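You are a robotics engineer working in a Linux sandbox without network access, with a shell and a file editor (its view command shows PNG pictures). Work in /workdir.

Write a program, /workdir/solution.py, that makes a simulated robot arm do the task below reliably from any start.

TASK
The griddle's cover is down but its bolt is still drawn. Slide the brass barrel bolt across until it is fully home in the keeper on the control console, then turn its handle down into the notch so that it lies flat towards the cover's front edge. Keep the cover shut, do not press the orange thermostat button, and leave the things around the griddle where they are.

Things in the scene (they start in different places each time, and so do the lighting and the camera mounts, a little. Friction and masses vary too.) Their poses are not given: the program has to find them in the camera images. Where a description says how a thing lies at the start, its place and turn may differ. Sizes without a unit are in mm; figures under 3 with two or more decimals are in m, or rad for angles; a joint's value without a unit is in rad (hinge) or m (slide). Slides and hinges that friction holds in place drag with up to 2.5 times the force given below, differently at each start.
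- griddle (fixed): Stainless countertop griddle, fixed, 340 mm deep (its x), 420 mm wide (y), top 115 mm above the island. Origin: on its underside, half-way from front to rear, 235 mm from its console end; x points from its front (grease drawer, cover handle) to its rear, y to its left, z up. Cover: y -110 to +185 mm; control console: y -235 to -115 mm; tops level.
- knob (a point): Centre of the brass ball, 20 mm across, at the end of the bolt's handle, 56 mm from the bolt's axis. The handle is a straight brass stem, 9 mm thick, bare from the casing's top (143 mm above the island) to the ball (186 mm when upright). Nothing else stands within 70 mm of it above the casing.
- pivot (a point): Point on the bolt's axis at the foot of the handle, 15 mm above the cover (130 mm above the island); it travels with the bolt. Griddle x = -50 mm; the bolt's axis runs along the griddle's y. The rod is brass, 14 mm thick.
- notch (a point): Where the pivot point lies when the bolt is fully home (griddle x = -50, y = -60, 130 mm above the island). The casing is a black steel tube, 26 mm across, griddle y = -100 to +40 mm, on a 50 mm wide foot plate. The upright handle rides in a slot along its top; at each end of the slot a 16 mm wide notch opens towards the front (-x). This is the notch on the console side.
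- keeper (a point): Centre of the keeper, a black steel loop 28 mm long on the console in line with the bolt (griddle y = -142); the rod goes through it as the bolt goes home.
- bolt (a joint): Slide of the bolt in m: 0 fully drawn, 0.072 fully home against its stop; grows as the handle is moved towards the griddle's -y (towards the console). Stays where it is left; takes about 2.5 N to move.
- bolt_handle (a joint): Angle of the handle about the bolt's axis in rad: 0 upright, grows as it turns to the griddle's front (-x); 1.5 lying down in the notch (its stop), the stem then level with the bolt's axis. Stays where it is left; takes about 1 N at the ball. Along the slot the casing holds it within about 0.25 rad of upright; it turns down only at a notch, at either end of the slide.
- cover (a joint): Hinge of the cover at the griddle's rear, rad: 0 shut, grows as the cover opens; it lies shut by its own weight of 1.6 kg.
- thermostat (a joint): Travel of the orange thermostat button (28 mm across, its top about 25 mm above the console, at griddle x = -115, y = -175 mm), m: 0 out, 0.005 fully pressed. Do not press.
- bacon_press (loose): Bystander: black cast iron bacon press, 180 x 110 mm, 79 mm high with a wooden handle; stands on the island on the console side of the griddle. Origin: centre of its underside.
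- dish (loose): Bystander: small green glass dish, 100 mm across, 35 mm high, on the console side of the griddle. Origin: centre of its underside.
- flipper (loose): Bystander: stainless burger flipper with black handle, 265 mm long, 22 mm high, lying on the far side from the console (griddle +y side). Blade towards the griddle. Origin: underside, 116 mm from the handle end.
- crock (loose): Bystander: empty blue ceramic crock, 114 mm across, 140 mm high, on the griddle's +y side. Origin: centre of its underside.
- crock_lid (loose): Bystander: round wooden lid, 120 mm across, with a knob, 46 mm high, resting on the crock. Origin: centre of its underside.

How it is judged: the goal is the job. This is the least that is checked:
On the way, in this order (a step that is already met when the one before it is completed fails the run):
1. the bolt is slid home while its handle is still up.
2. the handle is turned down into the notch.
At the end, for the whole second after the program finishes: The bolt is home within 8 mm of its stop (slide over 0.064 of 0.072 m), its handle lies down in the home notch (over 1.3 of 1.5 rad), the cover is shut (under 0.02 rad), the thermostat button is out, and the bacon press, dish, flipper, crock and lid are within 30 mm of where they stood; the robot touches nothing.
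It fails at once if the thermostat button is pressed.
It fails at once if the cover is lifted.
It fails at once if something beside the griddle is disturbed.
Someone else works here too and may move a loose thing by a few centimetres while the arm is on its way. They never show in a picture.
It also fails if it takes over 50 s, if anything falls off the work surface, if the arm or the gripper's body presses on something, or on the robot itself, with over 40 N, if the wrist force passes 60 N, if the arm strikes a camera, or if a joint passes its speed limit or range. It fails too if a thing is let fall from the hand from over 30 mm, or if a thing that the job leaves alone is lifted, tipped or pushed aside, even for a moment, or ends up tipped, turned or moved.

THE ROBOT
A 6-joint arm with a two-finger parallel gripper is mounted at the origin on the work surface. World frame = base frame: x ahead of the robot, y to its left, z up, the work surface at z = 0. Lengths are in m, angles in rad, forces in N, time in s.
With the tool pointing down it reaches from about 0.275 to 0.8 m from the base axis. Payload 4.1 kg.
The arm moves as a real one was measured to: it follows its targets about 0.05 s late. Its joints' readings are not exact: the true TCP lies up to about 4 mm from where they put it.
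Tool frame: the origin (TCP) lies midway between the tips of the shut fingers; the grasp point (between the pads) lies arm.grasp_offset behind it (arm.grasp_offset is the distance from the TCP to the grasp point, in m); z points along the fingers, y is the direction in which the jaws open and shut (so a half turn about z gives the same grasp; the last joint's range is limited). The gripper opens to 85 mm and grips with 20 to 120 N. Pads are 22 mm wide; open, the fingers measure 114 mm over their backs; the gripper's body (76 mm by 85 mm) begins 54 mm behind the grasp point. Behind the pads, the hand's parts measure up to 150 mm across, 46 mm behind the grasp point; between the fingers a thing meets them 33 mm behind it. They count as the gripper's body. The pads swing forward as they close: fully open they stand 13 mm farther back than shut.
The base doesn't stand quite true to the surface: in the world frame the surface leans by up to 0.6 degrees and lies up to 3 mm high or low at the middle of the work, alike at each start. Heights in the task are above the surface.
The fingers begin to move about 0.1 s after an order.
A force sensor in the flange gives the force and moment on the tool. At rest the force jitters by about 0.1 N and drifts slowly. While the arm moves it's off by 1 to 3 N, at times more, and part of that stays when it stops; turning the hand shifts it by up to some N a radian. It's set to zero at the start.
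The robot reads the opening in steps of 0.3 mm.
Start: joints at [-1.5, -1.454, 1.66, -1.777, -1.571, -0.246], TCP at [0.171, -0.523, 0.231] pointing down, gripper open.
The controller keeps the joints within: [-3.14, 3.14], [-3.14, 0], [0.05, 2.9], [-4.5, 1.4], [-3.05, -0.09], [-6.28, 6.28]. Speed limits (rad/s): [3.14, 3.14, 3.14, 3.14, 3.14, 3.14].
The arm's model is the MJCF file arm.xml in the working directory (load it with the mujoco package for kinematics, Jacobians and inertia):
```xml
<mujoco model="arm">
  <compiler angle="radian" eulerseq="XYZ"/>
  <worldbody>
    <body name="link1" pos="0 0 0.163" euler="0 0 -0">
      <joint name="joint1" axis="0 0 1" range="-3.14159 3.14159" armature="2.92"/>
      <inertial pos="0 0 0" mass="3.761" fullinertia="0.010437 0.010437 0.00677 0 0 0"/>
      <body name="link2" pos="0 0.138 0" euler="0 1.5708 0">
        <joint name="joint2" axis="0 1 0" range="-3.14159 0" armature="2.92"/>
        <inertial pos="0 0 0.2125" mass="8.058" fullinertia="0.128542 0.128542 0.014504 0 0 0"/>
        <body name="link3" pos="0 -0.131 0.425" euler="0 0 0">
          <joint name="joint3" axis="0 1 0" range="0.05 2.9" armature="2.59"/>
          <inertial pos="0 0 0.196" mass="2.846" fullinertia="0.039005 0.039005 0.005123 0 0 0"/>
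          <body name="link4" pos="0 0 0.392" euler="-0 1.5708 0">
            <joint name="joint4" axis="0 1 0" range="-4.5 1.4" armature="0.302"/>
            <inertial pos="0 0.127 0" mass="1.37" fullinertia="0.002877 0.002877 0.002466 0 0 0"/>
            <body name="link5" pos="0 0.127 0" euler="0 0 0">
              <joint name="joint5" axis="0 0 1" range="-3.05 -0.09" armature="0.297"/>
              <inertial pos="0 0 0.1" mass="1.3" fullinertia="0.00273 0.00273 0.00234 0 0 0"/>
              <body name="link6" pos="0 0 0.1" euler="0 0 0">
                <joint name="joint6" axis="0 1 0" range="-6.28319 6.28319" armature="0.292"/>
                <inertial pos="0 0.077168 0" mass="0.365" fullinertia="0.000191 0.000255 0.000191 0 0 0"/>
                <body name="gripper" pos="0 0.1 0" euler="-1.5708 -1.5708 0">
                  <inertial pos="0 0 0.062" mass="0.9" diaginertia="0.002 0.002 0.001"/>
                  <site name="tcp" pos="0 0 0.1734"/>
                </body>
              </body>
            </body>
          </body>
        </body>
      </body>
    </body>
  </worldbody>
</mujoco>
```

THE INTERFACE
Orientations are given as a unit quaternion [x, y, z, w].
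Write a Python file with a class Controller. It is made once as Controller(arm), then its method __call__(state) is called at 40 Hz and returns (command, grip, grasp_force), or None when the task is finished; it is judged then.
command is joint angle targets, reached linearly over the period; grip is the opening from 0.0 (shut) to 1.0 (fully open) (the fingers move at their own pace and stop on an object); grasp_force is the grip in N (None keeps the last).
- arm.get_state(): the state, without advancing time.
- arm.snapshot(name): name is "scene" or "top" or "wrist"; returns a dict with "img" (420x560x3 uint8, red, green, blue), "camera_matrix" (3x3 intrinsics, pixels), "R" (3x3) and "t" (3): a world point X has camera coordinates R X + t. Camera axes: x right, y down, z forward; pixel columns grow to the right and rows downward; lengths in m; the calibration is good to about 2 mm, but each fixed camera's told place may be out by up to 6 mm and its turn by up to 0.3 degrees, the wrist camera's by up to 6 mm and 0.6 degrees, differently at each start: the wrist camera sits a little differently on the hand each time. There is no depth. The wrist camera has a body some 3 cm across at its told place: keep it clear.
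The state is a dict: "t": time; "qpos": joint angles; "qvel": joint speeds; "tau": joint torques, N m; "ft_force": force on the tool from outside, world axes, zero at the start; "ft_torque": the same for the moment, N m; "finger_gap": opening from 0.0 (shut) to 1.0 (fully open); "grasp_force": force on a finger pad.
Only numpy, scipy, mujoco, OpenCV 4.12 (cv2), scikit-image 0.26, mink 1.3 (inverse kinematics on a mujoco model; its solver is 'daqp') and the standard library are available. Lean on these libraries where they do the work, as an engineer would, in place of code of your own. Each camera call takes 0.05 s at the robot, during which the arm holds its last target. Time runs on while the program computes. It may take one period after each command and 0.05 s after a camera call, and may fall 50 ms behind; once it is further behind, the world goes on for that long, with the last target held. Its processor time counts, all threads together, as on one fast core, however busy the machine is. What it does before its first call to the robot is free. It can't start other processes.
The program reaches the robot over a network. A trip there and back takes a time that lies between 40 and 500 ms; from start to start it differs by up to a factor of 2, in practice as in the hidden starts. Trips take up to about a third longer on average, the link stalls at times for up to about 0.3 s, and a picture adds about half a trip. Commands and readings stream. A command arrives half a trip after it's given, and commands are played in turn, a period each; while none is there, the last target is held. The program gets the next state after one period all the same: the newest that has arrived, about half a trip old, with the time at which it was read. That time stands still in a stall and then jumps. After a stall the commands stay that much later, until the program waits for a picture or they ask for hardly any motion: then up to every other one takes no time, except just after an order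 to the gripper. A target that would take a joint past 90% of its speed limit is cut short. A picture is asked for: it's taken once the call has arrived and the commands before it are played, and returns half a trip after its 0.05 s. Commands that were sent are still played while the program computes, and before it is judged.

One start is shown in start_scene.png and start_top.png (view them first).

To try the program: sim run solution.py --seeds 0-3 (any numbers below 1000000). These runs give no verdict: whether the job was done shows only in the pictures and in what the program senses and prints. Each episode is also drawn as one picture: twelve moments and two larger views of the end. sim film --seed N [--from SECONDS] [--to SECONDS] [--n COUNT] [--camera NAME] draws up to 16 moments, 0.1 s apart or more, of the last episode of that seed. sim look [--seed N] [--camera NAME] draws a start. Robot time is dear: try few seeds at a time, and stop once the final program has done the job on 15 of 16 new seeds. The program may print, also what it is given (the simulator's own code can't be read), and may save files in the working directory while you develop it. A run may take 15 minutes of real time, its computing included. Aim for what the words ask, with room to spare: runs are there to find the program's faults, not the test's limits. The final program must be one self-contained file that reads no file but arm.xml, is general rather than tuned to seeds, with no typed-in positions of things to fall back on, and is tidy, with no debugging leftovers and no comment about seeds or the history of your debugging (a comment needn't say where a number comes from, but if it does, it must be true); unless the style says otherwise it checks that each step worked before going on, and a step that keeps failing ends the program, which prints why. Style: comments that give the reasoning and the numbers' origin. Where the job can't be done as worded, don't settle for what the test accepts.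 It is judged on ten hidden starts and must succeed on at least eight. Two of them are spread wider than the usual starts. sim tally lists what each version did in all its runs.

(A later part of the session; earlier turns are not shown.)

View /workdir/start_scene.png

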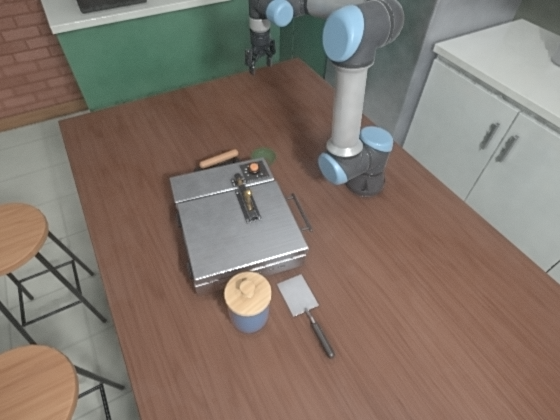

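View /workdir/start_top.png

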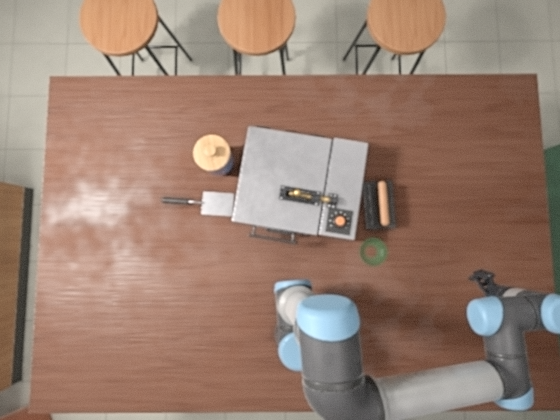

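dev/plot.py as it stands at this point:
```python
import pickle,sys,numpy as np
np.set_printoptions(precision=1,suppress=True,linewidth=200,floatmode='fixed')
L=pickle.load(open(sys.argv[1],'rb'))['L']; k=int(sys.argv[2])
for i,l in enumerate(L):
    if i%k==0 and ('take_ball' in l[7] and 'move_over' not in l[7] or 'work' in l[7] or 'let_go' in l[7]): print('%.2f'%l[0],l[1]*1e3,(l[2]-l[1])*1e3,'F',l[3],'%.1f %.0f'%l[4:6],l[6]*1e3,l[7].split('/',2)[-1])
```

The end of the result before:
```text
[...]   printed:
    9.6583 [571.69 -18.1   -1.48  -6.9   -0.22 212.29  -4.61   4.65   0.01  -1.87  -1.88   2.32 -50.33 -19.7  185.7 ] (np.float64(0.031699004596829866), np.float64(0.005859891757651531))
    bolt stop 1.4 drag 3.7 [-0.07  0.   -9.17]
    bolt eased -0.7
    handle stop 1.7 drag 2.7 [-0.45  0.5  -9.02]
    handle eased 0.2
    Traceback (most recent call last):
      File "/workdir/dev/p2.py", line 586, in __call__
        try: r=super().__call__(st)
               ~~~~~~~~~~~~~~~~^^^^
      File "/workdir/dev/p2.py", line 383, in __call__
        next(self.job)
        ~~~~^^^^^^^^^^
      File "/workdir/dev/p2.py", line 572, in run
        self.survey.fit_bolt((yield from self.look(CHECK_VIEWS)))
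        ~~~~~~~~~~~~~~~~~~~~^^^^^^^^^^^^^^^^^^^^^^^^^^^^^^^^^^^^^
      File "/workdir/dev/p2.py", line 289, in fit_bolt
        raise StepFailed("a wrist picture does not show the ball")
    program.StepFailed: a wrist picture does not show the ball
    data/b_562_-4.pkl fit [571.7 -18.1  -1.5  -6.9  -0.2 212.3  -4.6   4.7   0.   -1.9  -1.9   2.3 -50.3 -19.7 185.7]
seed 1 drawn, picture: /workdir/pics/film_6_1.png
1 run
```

```bash
cd /workdir; python3 dev/plot.py data/b_562_-4.pkl 3; cat > dev/shots.py <<'E'
import pickle,sys,cv2,numpy as np
im=[d['img'][...,::-1] for d in pickle.load(open(sys.argv[1],'rb'))['D'][1:]]
im+=[im[0]*0]*(-len(im)%3)
cv2.imwrite('m0.png',np.vstack([np.hstack(im[i:i+3]) for i in range(0,len(im),3)]))
E
python3 dev/shots.py data/b_562_-4.pkl
```

View /workdir/m0.png

View /workdir/pics/film_6_1.png

```text
11.01 [-50.3 -19.7 225.0] [0.0 0.2 0.0] F [ 1.8  4.1 -0.1] 44.1 0 [0.0 0.0 0.0] tare
11.08 [-50.3 -19.7 225.0] [0.0 0.0 0.0] F [1.9 4.4 0.3] 44.1 0 [0.0 0.0 0.0] tare
11.15 [-50.3 -19.7 225.0] [0.0 0.0 0.0] F [ 2.0  4.3 -0.3] 44.1 0 [0.0 0.0 0.0] tare
11.22 [-50.3 -19.7 224.8] [0.0 0.0 0.2] F [-0.1 -0.1 -0.2] 44.1 0 [ 0.0  0.0 -9.0] move_straight
11.31 [-50.3 -19.7 223.6] [ 0.0 -0.0  1.4] F [ 0.0  0.0 -0.1] 44.1 0 [ 0.0  0.0 -9.0] move_straight
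11.38 [-50.3 -19.7 220.9] [ 0.0 -0.0  3.8] F [ 0.5 -0.0  0.3] 44.1 0 [ 0.0  0.0 -9.0] move_straight
11.46 [-50.3 -19.7 216.6] [ 0.1 -0.0  6.6] F [-0.1 -0.1  0.6] 44.1 0 [ 0.0  0.0 -9.0] move_straight
11.53 [-50.3 -19.7 210.9] [ 0.0 -0.0  9.2] F [-0.1 -0.6  0.6] 44.1 0 [ 0.0  0.0 -9.0] move_straight
11.60 [-50.3 -19.7 204.3] [ 0.1 -0.1 11.8] F [-0.6  0.3  0.4] 44.1 0 [ 0.0  0.0 -9.0] move_straight
11.68 [-50.3 -19.7 197.4] [ 0.1 -0.1 12.2] F [-0.7 -0.5  0.1] 44.1 0 [ 0.0  0.0 -9.0] move_straight
11.76 [-50.3 -19.7 190.8] [ 0.0 -0.0 12.1] F [ 0.2 -0.2  0.3] 44.1 0 [ 0.0  0.0 -9.0] move_straight
11.83 [-50.3 -19.7 185.1] [ 0.0  0.0 10.8] F [-0.2 -0.3  0.8] 44.1 0 [ 0.0  0.0 -9.0] move_straight
11.91 [-50.3 -19.7 180.8] [-0.0  0.0  8.6] F [-0.2  0.3  0.4] 44.1 0 [ 0.0  0.0 -9.0] move_straight
11.98 [-50.3 -19.7 178.1] [-0.1  0.0  5.9] F [-0.0 -0.7 -0.2] 44.1 0 [ 0.0  0.0 -9.0] move_straight
12.06 [-50.3 -19.7 176.9] [-0.1  0.0  3.1] F [-0.1  0.0  0.2] 44.1 0 [ 0.0  0.0 -9.0] move_straight
12.13 [-50.3 -19.7 176.7] [-0.1  0.0  0.9] F [-0.3 -0.0 -0.3] 44.1 0 [ 0.0  0.0 -9.0] move_straight
12.20 [-50.3 -19.7 176.7] [-0.1  0.0  0.0] F [-0.0  0.2 -0.3] 44.1 0 [ 0.0  0.0 -9.0] settle
12.28 [-50.3 -19.7 176.7] [-0.0  0.0 -0.1] F [-0.1 -0.0  0.1] 44.1 0 [ 0.0  0.0 -9.0] set_grip
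12.36 [-50.3 -19.7 176.7] [-0.0  0.0 -0.0] F [0.0 0.2 0.3] 44.1 0 [ 0.0  0.0 -9.0] set_grip
12.43 [-50.3 -19.7 176.7] [ 0.0  0.0 -0.0] F [-0.2 -0.2  0.2] 40.5 0 [ 0.0  0.0 -9.0] set_grip
12.50 [-50.3 -19.7 176.7] [ 0.0  0.0 -0.0] F [0.0 0.1 0.1] 30.7 0 [ 0.0  0.0 -9.0] set_grip
12.58 [-50.3 -19.7 176.7] [-0.0 -0.0  0.0] F [-0.2 -2.0  2.7] 18.3 14 [ 0.0  0.0 -9.0] set_grip
12.66 [-50.3 -19.7 176.7] [ 0.0 -0.1  0.1] F [-0.9 -0.8  1.5] 18.1 23 [ 0.0  0.0 -9.0] set_grip
12.72 [-50.3 -19.7 176.7] [ 0.0 -0.1  0.1] F [-0.6 -0.8  1.4] 18.1 23 [ 0.0  0.0 -9.3] lead_to_stop/lead/follow
12.81 [-50.3 -20.0 176.7] [0.0 0.2 0.1] F [-0.6 -0.7  1.6] 18.1 23 [ 0.0  0.0 -9.3] lead_to_stop/lead/follow
12.88 [-50.3 -20.9 176.7] [0.0 1.0 0.1] F [-0.6 -0.3  1.7] 18.1 23 [ 0.0  0.0 -9.3] lead_to_stop/lead/follow
12.96 [-50.3 -22.5 176.7] [0.0 2.4 0.1] F [-0.9  3.0  2.8] 18.1 23 [ 0.0  0.0 -9.3] lead_to_stop/lead/follow
13.03 [-50.3 -24.8 176.7] [0.0 4.0 0.1] F [-1.4  3.8  3.2] 18.1 23 [-0.0  0.0 -9.3] lead_to_stop/lead/follow
13.11 [-50.3 -27.9 176.7] [0.0 5.3 0.1] F [-1.4  4.3  2.8] 18.1 23 [-0.0  0.0 -9.3] lead_to_stop/lead/follow
13.18 [-50.3 -31.5 176.7] [0.0 6.4 0.0] F [-1.4  4.3  2.5] 18.1 23 [-0.0  0.0 -9.3] lead_to_stop/lead/follow
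13.25 [-50.3 -35.6 176.7] [0.0 7.7 0.0] F [-0.7  4.5  2.5] 18.1 23 [-0.0  0.0 -9.3] lead_to_stop/lead/follow
13.33 [-50.4 -39.7 176.8] [0.0 7.7 0.0] F [-1.0  4.1  2.2] 18.1 23 [-0.0  0.0 -9.2] lead_to_stop/lead/follow
13.40 [-50.4 -43.8 176.8] [0.0 8.2 0.0] F [-1.4  3.7  2.2] 18.1 23 [-0.0  0.0 -9.2] lead_to_stop/lead/follow
13.48 [-50.4 -47.6 176.8] [0.0 7.3 0.0] F [-1.6  3.8  2.2] 18.1 23 [-0.0  0.0 -9.2] lead_to_stop/lead/follow
13.56 [-50.4 -50.9 176.8] [0.0 6.6 0.0] F [-1.4  3.7  2.3] 18.1 23 [-0.0  0.0 -9.2] lead_to_stop/lead/follow
13.62 [-50.4 -53.5 176.8] [-0.0  5.8  0.0] F [-1.1  3.7  1.9] 18.1 23 [-0.0  0.0 -9.2] lead_to_stop/lead/follow
13.71 [-50.4 -55.4 176.8] [-0.0  4.1  0.0] F [-1.5  3.8  1.7] 18.1 23 [-0.0  0.0 -9.2] lead_to_stop/lead/follow
13.78 [-50.4 -56.5 176.8] [-0.0  3.0  0.0] F [-1.0  3.6  1.6] 18.1 23 [-0.0  0.0 -9.2] lead_to_stop/lead/follow
13.86 [-50.4 -56.9 176.8] [-0.0  1.6 -0.0] F [-1.3  3.9  1.4] 18.1 23 [-0.0  0.0 -9.2] lead_to_stop/lead/follow
13.93 [-50.4 -57.0 176.8] [-0.0  0.7 -0.0] F [-1.5  3.8  1.7] 18.1 23 [-0.0  0.0 -9.2] lead_to_stop/lead/follow
14.00 [-50.4 -57.2 176.8] [-0.0  0.6 -0.0] F [-1.3  3.7  1.8] 18.1 23 [-0.0  0.0 -9.2] lead_to_stop/follow
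14.08 [-50.4 -57.5 176.8] [-0.0  0.8 -0.0] F [-1.4  4.0  1.7] 18.1 23 [-0.0  0.0 -9.2] lead_to_stop/follow
14.16 [-50.4 -57.8 176.8] [-0.0  0.9 -0.0] F [-1.4  3.9  1.8] 18.1 23 [-0.0  0.0 -9.2] lead_to_stop/follow
14.23 [-50.4 -58.1 176.8] [-0.0  0.9 -0.0] F [-1.3  3.8  1.7] 18.1 23 [-0.0  0.0 -9.2] lead_to_stop/follow
14.31 [-50.4 -58.4 176.8] [-0.0  0.9 -0.0] F [-1.3  3.8  1.7] 18.1 23 [-0.0  0.0 -9.2] lead_to_stop/follow
14.38 [-50.4 -58.7 176.8] [-0.0  0.9 -0.0] F [-1.7  3.9  1.7] 18.1 23 [-0.1  0.0 -9.2] lead_to_stop/follow
14.46 [-50.4 -59.0 176.8] [-0.0  0.9 -0.0] F [-1.6  3.9  1.2] 18.1 23 [-0.1  0.0 -9.2] lead_to_stop/follow
14.53 [-50.4 -59.3 176.8] [-0.0  0.9 -0.0] F [-1.8  4.0  1.4] 18.1 23 [-0.1  0.0 -9.2] lead_to_stop/follow
14.60 [-50.4 -59.6 176.8] [-0.0  0.9 -0.0] F [-1.4  3.9  1.4] 18.1 23 [-0.1  0.0 -9.2] lead_to_stop/follow
14.68 [-50.4 -59.9 176.8] [-0.0  0.9 -0.0] F [-1.3  3.8  1.3] 18.1 23 [-0.1  0.0 -9.2] lead_to_stop/follow
14.75 [-50.4 -60.2 176.8] [-0.0  0.9 -0.0] F [-1.3  3.5  1.5] 18.1 23 [-0.1  0.0 -9.2] lead_to_stop/follow
14.83 [-50.4 -60.5 176.8] [-0.0  0.9 -0.0] F [-1.4  4.6  1.8] 18.1 23 [-0.1  0.0 -9.2] lead_to_stop/follow
14.91 [-50.4 -60.8 176.8] [ 0.0  1.1 -0.0] F [-1.6  6.5  2.5] 18.1 23 [-0.1  0.0 -9.2] lead_to_stop/follow
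14.98 [-50.4 -61.1 176.8] [ 0.0  1.2 -0.1] F [-1.3  8.3  2.9] 18.1 24 [-0.1  0.0 -9.2] lead_to_stop/follow
15.05 [-50.4 -61.4 176.8] [ 0.1  1.4 -0.1] F [-1.6  9.9  3.2] 18.1 24 [-0.1  0.0 -9.2] lead_to_stop/follow
15.12 [-50.4 -61.3 176.8] [ 0.1  1.2 -0.1] F [-1.6 11.1  3.8] 18.1 24 [-0.1  0.0 -9.2] lead_to_stop/follow
15.20 [-50.4 -61.0 176.9] [ 0.1  0.8 -0.1] F [-1.4 12.1  3.8] 18.1 24 [-0.1  0.0 -9.1] lead_to_stop/follow
15.28 [-50.4 -60.8 176.9] [ 0.1  0.8 -0.1] F [-1.2 11.2  2.8] 18.1 24 [-0.1  0.0 -9.1] lead_to_stop/follow
15.36 [-50.4 -60.6 176.9] [ 0.1  0.7 -0.1] F [-0.5  9.4  2.0] 18.1 24 [-0.1  0.0 -9.1] lead_to_stop/follow
15.43 [-50.4 -60.4 176.9] [ 0.1  0.5 -0.1] F [-0.1  7.9  1.8] 18.1 23 [-0.1  0.0 -9.1] lead_to_stop/follow
15.50 [-50.4 -60.1 176.9] [ 0.1  0.4 -0.1] F [0.1 6.6 1.0] 18.1 23 [-0.1  0.0 -9.1] lead_to_stop/follow
15.57 [-50.4 -59.9 176.9] [ 0.1  0.2 -0.1] F [0.3 5.4 0.6] 18.1 23 [-0.1  0.0 -9.1] lead_to_stop/follow
15.66 [-50.4 -59.7 176.9] [ 0.1  0.1 -0.1] F [0.6 4.0 0.0] 18.1 23 [-0.1  0.0 -9.1] lead_to_stop/follow
15.72 [-50.4 -59.5 176.9] [ 0.1 -0.0 -0.1] F [ 0.7  2.6 -0.4] 18.1 23 [-0.1  0.0 -9.1] lead_to_stop/follow
15.80 [-50.4 -59.3 176.9] [ 0.1 -0.1 -0.1] F [ 0.9  1.6 -1.0] 18.1 23 [-0.1  0.0 -9.1] lead_to_stop/lead/follow
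15.88 [-50.5 -59.3 176.9] [ 0.1  0.0 -0.1] F [ 0.6  0.2 -1.2] 18.1 23 [-0.1  0.0 -9.1] lead_to_stop/lead/follow
15.96 [-50.6 -59.3 176.9] [ 0.2  0.0 -0.0] F [ 0.4  0.0 -1.2] 18.1 23 [-0.1  0.0 -9.1] lead_to_stop/lead/follow
16.03 [-51.0 -59.3 176.9] [ 0.5  0.0 -0.0] F [ 0.3 -0.0 -1.4] 18.1 23 [-0.1  0.0 -9.1] lead_to_stop/lead/follow
16.11 [-51.6 -59.3 176.9] [ 0.9 -0.0 -0.0] F [ 0.5 -0.7 -1.2] 18.1 23 [-0.1  0.0 -9.1] lead_to_stop/lead/follow
16.18 [-52.5 -59.3 176.8] [ 1.5 -0.0 -0.0] F [ 0.8 -0.4 -1.2] 18.1 23 [-0.1  0.0 -9.1] lead_to_stop/lead/follow
16.26 [-53.7 -59.3 176.8] [ 2.0 -0.0  0.0] F [ 1.2 -0.3 -1.1] 18.1 23 [-0.1  0.0 -9.1] lead_to_stop/lead/follow
16.33 [-55.3 -59.3 176.6] [2.7 0.0 0.1] F [ 1.7 -0.3 -1.2] 18.1 23 [-0.1  0.0 -9.1] lead_to_stop/lead/follow
16.41 [-57.3 -59.3 176.4] [3.3 0.0 0.3] F [ 1.8 -0.4 -1.2] 18.1 23 [-0.1  0.0 -9.1] lead_to_stop/lead/follow
16.48 [-59.5 -59.3 176.1] [3.9 0.0 0.5] F [ 2.0 -0.4 -1.5] 18.1 23 [-0.1  0.0 -9.1] lead_to_stop/lead/follow
16.55 [-62.1 -59.3 175.6] [4.8 0.1 0.8] F [ 2.6  0.3 -2.1] 18.1 23 [-0.1  0.0 -9.1] lead_to_stop/lead/follow
16.63 [-65.0 -59.3 174.8] [5.1 0.1 1.1] F [ 3.5  0.5 -1.9] 18.1 23 [-0.1  0.0 -9.1] lead_to_stop/lead/follow
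16.71 [-68.1 -59.3 173.9] [5.6 0.1 1.5] F [ 3.2  0.6 -1.4] 18.1 23 [-0.1  0.0 -9.1] lead_to_stop/lead/follow
16.77 [-71.5 -59.3 172.6] [6.3 0.1 2.1] F [ 3.5  0.6 -1.0] 18.1 23 [-0.1  0.0 -9.1] lead_to_stop/lead/follow
16.86 [-74.9 -59.3 171.1] [6.3 0.1 2.6] F [ 3.5  1.6 -0.5] 18.1 23 [-0.1  0.0 -9.1] lead_to_stop/lead/follow
16.93 [-78.3 -59.3 169.2] [6.4 0.2 3.2] F [3.0 1.8 1.0] 18.1 23 [-0.1  0.0 -9.1] lead_to_stop/lead/follow
17.00 [-81.8 -59.3 167.0] [6.8 0.2 4.0] F [2.4 2.2 1.9] 18.1 23 [-0.1  0.0 -9.1] lead_to_stop/lead/follow
17.08 [-85.1 -59.3 164.5] [6.3 0.2 4.4] F [1.7 2.4 2.3] 18.1 23 [-0.1  0.0 -9.1] lead_to_stop/lead/follow
17.16 [-88.3 -59.3 161.8] [6.0 0.2 4.9] F [1.4 3.5 3.7] 18.1 23 [-0.1  0.0 -9.1] lead_to_stop/lead/follow
17.23 [-91.3 -59.2 158.8] [6.0 0.2 5.6] F [0.4 3.8 3.4] 18.1 24 [-0.1  0.1 -9.1] lead_to_stop/lead/follow
17.31 [-94.0 -59.2 155.7] [5.2 0.2 5.7] F [0.0 3.5 3.8] 18.1 24 [-0.1  0.1 -9.1] lead_to_stop/lead/follow
17.38 [-96.3 -59.2 152.5] [4.9 0.2 6.2] F [-1.0  3.5  4.0] 18.1 24 [-0.1  0.1 -9.1] lead_to_stop/lead/follow
17.46 [-98.4 -59.2 149.3] [4.0 0.2 5.9] F [-1.2  3.9  5.1] 18.1 24 [-0.2  0.1 -9.1] lead_to_stop/lead/follow
17.53 [-100.2  -59.2  146.2] [3.4 0.2 5.8] F [-1.4  4.2  4.3] 18.1 24 [-0.2  0.1 -9.1] lead_to_stop/lead/follow
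17.61 [-101.6  -59.1  143.1] [2.8 0.2 5.6] F [-2.4  4.3  4.3] 18.1 24 [-0.2  0.2 -9.1] lead_to_stop/lead/follow
17.68 [-102.8  -59.1  140.3] [2.3 0.2 5.3] F [-2.4  4.0  3.8] 18.1 24 [-0.2  0.2 -9.1] lead_to_stop/lead/follow
17.75 [-103.7  -59.1  137.7] [1.9 0.2 5.2] F [-1.9  4.0  4.1] 18.1 24 [-0.2  0.2 -9.0] lead_to_stop/lead/follow
17.83 [-104.4  -59.0  135.3] [1.4 0.2 4.4] F [-2.0  4.1  3.7] 18.1 24 [-0.3  0.3 -9.0] lead_to_stop/lead/follow
17.91 [-104.9  -59.0  133.3] [1.0 0.2 3.8] F [-2.0  3.5  3.3] 18.1 24 [-0.3  0.3 -9.0] lead_to_stop/lead/follow
17.98 [-105.3  -59.0  131.7] [0.7 0.2 3.2] F [-2.4  3.5  2.9] 18.1 24 [-0.3  0.3 -9.0] lead_to_stop/lead/follow
18.06 [-105.5  -59.0  130.3] [0.5 0.2 2.7] F [-1.3  3.1  2.9] 18.1 24 [-0.3  0.3 -9.0] lead_to_stop/lead/follow
18.13 [-105.7  -59.0  129.3] [0.4 0.2 2.1] F [-1.5  2.9  3.0] 18.1 24 [-0.3  0.3 -9.0] lead_to_stop/lead/follow
18.21 [-105.8  -58.9  128.6] [0.2 0.2 1.5] F [-1.6  2.7  2.7] 18.1 24 [-0.3  0.4 -9.0] lead_to_stop/lead/follow
18.27 [-105.9  -58.9  128.2] [0.2 0.2 1.1] F [-1.3  2.5  2.8] 18.1 24 [-0.3  0.4 -9.0] lead_to_stop/lead/follow
18.35 [-105.9  -58.9  128.0] [0.1 0.2 0.6] F [-1.4  2.5  2.9] 18.1 24 [-0.3  0.4 -9.0] lead_to_stop/lead/follow
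18.43 [-105.9  -58.9  127.9] [0.0 0.2 0.3] F [-1.8  2.7  3.0] 18.1 24 [-0.3  0.4 -9.0] lead_to_stop/lead/follow
18.50 [-105.9  -58.9  127.9] [0.0 0.2 0.1] F [-1.8  2.5  3.0] 18.1 24 [-0.4  0.4 -9.0] lead_to_stop/follow
18.57 [-106.0  -58.9  127.6] [0.1 0.2 0.3] F [-1.5  2.6  2.8] 18.1 24 [-0.4  0.4 -9.0] lead_to_stop/follow
18.66 [-106.0  -58.9  127.3] [0.1 0.2 0.6] F [-1.7  2.4  3.0] 18.1 24 [-0.4  0.4 -9.0] lead_to_stop/follow
18.73 [-106.0  -58.9  127.0] [0.1 0.2 0.6] F [-1.7  2.3  2.8] 18.1 24 [-0.4  0.4 -9.0] lead_to_stop/follow
18.81 [-106.1  -58.9  126.7] [0.1 0.2 0.6] F [-1.3  2.3  2.7] 18.1 24 [-0.4  0.4 -9.0] lead_to_stop/follow
18.88 [-106.1  -58.9  126.4] [0.1 0.2 0.6] F [-1.4  2.1  3.0] 18.1 24 [-0.4  0.4 -9.0] lead_to_stop/follow
18.95 [-106.2  -58.9  126.1] [0.1 0.2 0.6] F [-1.1  2.0  2.5] 18.1 24 [-0.4  0.4 -9.0] lead_to_stop/follow
19.03 [-106.2  -58.9  125.8] [0.1 0.1 0.6] F [-1.6  1.8  3.0] 18.1 24 [-0.4  0.4 -9.0] lead_to_stop/follow
19.11 [-106.2  -58.8  125.5] [0.1 0.1 0.6] F [-1.7  1.8  2.8] 18.1 24 [-0.4  0.5 -9.0] lead_to_stop/follow
19.18 [-106.2  -58.8  125.2] [0.1 0.1 0.6] F [-1.6  1.9  3.1] 18.1 24 [-0.4  0.5 -9.0] lead_to_stop/follow
19.26 [-106.3  -58.8  124.9] [0.1 0.1 0.6] F [-1.4  1.6  2.7] 18.1 24 [-0.4  0.5 -9.0] lead_to_stop/follow
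19.33 [-106.3  -58.8  124.6] [0.1 0.1 0.6] F [-1.4  1.9  2.9] 18.1 24 [-0.4  0.5 -9.0] lead_to_stop/follow
19.41 [-106.3  -58.8  124.3] [0.1 0.1 0.6] F [-1.1  2.0  2.7] 18.1 24 [-0.4  0.5 -9.0] lead_to_stop/follow
19.48 [-106.3  -58.8  124.0] [0.1 0.1 0.6] F [-1.2  2.0  2.7] 18.1 24 [-0.4  0.5 -9.0] lead_to_stop/follow
19.56 [-106.3  -58.8  123.7] [0.1 0.1 0.6] F [-2.0  2.2  5.0] 18.1 24 [-0.4  0.5 -9.0] lead_to_stop/follow
19.63 [-106.4  -58.8  123.4] [0.1 0.1 0.8] F [-3.2  3.0  7.6] 18.1 24 [-0.4  0.5 -9.0] lead_to_stop/follow
19.70 [-106.4  -58.8  123.2] [0.2 0.0 0.8] F [-4.2  3.3 10.3] 18.1 24 [-0.5  0.5 -9.0] lead_to_stop/follow
19.78 [-106.4  -58.8  123.5] [ 0.2 -0.0  0.4] F [-5.2  3.9 13.1] 18.1 24 [-0.5  0.5 -9.0] lead_to_stop/follow
19.86 [-106.5  -58.7  123.7] [ 0.2 -0.0  0.2] F [-4.6  3.7 12.2] 18.1 24 [-0.5  0.6 -9.0] lead_to_stop/follow
19.93 [-106.5  -58.7  123.9] [ 0.2 -0.0  0.1] F [-3.3  3.0  9.0] 18.1 24 [-0.6  0.6 -9.0] lead_to_stop/follow
20.01 [-106.5  -58.7  124.1] [0.2 0.0 0.0] F [-1.9  2.5  6.7] 18.1 24 [-0.6  0.6 -9.0] lead_to_stop/follow
20.08 [-106.5  -58.7  124.4] [ 0.2  0.0 -0.1] F [-1.2  1.8  4.7] 18.1 24 [-0.6  0.6 -9.0] lead_to_stop/follow
20.15 [-106.5  -58.7  124.6] [ 0.1  0.1 -0.2] F [-0.5  1.4  2.6] 18.1 24 [-0.6  0.6 -9.0] lead_to_stop/follow
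20.23 [-106.5  -58.7  124.7] [ 0.1  0.1 -0.2] F [0.7 1.2 0.4] 18.1 23 [-0.6  0.6 -9.0] set_grip
20.31 [-106.5  -58.7  124.7] [ 0.1  0.1 -0.1] F [ 1.1  0.8 -0.5] 18.1 23 [-0.6  0.6 -9.0] set_grip
20.38 [-106.5  -58.7  124.7] [0.2 0.1 0.0] F [ 1.7  0.8 -0.2] 18.1 23 [-0.6  0.6 -9.0] set_grip
20.45 [-106.5  -58.7  124.7] [0.1 0.1 0.0] F [-0.1 -0.2 -0.4] 24.1 0 [-0.6  0.6 -9.0] set_grip
20.52 [-106.5  -58.7  124.7] [ 0.0  0.0 -0.0] F [-0.0 -0.3 -0.0] 35.0 0 [-0.6  0.6 -9.0] set_grip
20.60 [-106.5  -58.7  124.7] [ 0.0  0.0 -0.0] F [-0.3 -0.0 -0.1] 43.8 0 [-0.6  0.6 -9.0] set_grip
20.68 [-106.5  -58.7  124.7] [ 0.0  0.0 -0.0] F [-0.1 -0.3  0.0] 44.1 0 [-0.6  0.6 -9.0] set_grip
20.75 [-106.5  -58.7  124.8] [ 0.0  0.0 -0.0] F [-0.1 -0.5 -0.2] 44.1 0 [-0.6  0.6 -9.0] move_straight
20.83 [-106.5  -58.7  125.6] [ 0.0  0.0 -0.9] F [-0.2 -0.6 -0.1] 44.1 0 [-0.6  0.6 -9.0] move_straight
20.91 [-106.5  -58.7  128.8] [-0.0  0.0 -4.0] F [-0.4 -0.4 -0.4] 44.1 0 [-0.6  0.6 -9.0] move_straight
20.98 [-106.5  -58.7  135.1] [-0.1  0.1 -9.1] F [-0.0 -0.2 -0.5] 44.1 0 [-0.6  0.6 -9.0] move_straight
21.05 [-106.5  -58.7  144.6] [ -0.1   0.1 -15.3] F [-0.1 -0.3 -0.9] 44.1 0 [-0.6  0.6 -9.0] move_straight
21.12 [-106.5  -58.7  156.6] [ -0.2   0.1 -20.7] F [-0.1  0.3 -0.9] 44.1 0 [-0.6  0.6 -9.0] move_straight
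21.20 [-106.5  -58.7  170.2] [ -0.1   0.1 -24.6] F [-0.2  0.5 -1.5] 44.1 0 [-0.6  0.6 -9.0] move_straight
21.28 [-106.5  -58.7  184.2] [ -0.1   0.1 -24.8] F [ 0.4 -0.1 -1.0] 44.1 0 [-0.6  0.6 -9.0] move_straight
21.36 [-106.5  -58.7  197.4] [ -0.0   0.0 -24.2] F [-0.2 -0.2 -0.5] 44.1 0 [-0.6  0.6 -9.0] move_straight
21.43 [-106.5  -58.7  208.7] [  0.0  -0.0 -21.4] F [ 0.1 -0.2  0.3] 44.1 0 [-0.6  0.6 -9.0] move_straight
21.51 [-106.5  -58.7  217.1] [  0.1  -0.1 -16.9] F [-0.4 -0.1 -0.6] 44.1 0 [-0.6  0.6 -9.0] move_straight
21.58 [-106.5  -58.7  222.3] [  0.1  -0.1 -11.4] F [-0.3 -0.3  0.4] 44.1 0 [-0.6  0.6 -9.0] move_straight
21.66 [-106.5  -58.7  224.6] [ 0.1 -0.1 -5.9] F [-0.1  0.1  0.8] 44.1 0 [-0.6  0.6 -9.0] move_straight
21.73 [-106.5  -58.7  225.0] [ 0.1 -0.1 -2.1] F [-0.3 -0.4  1.0] 44.1 0 [-0.6  0.6 -9.0] move_straight
```

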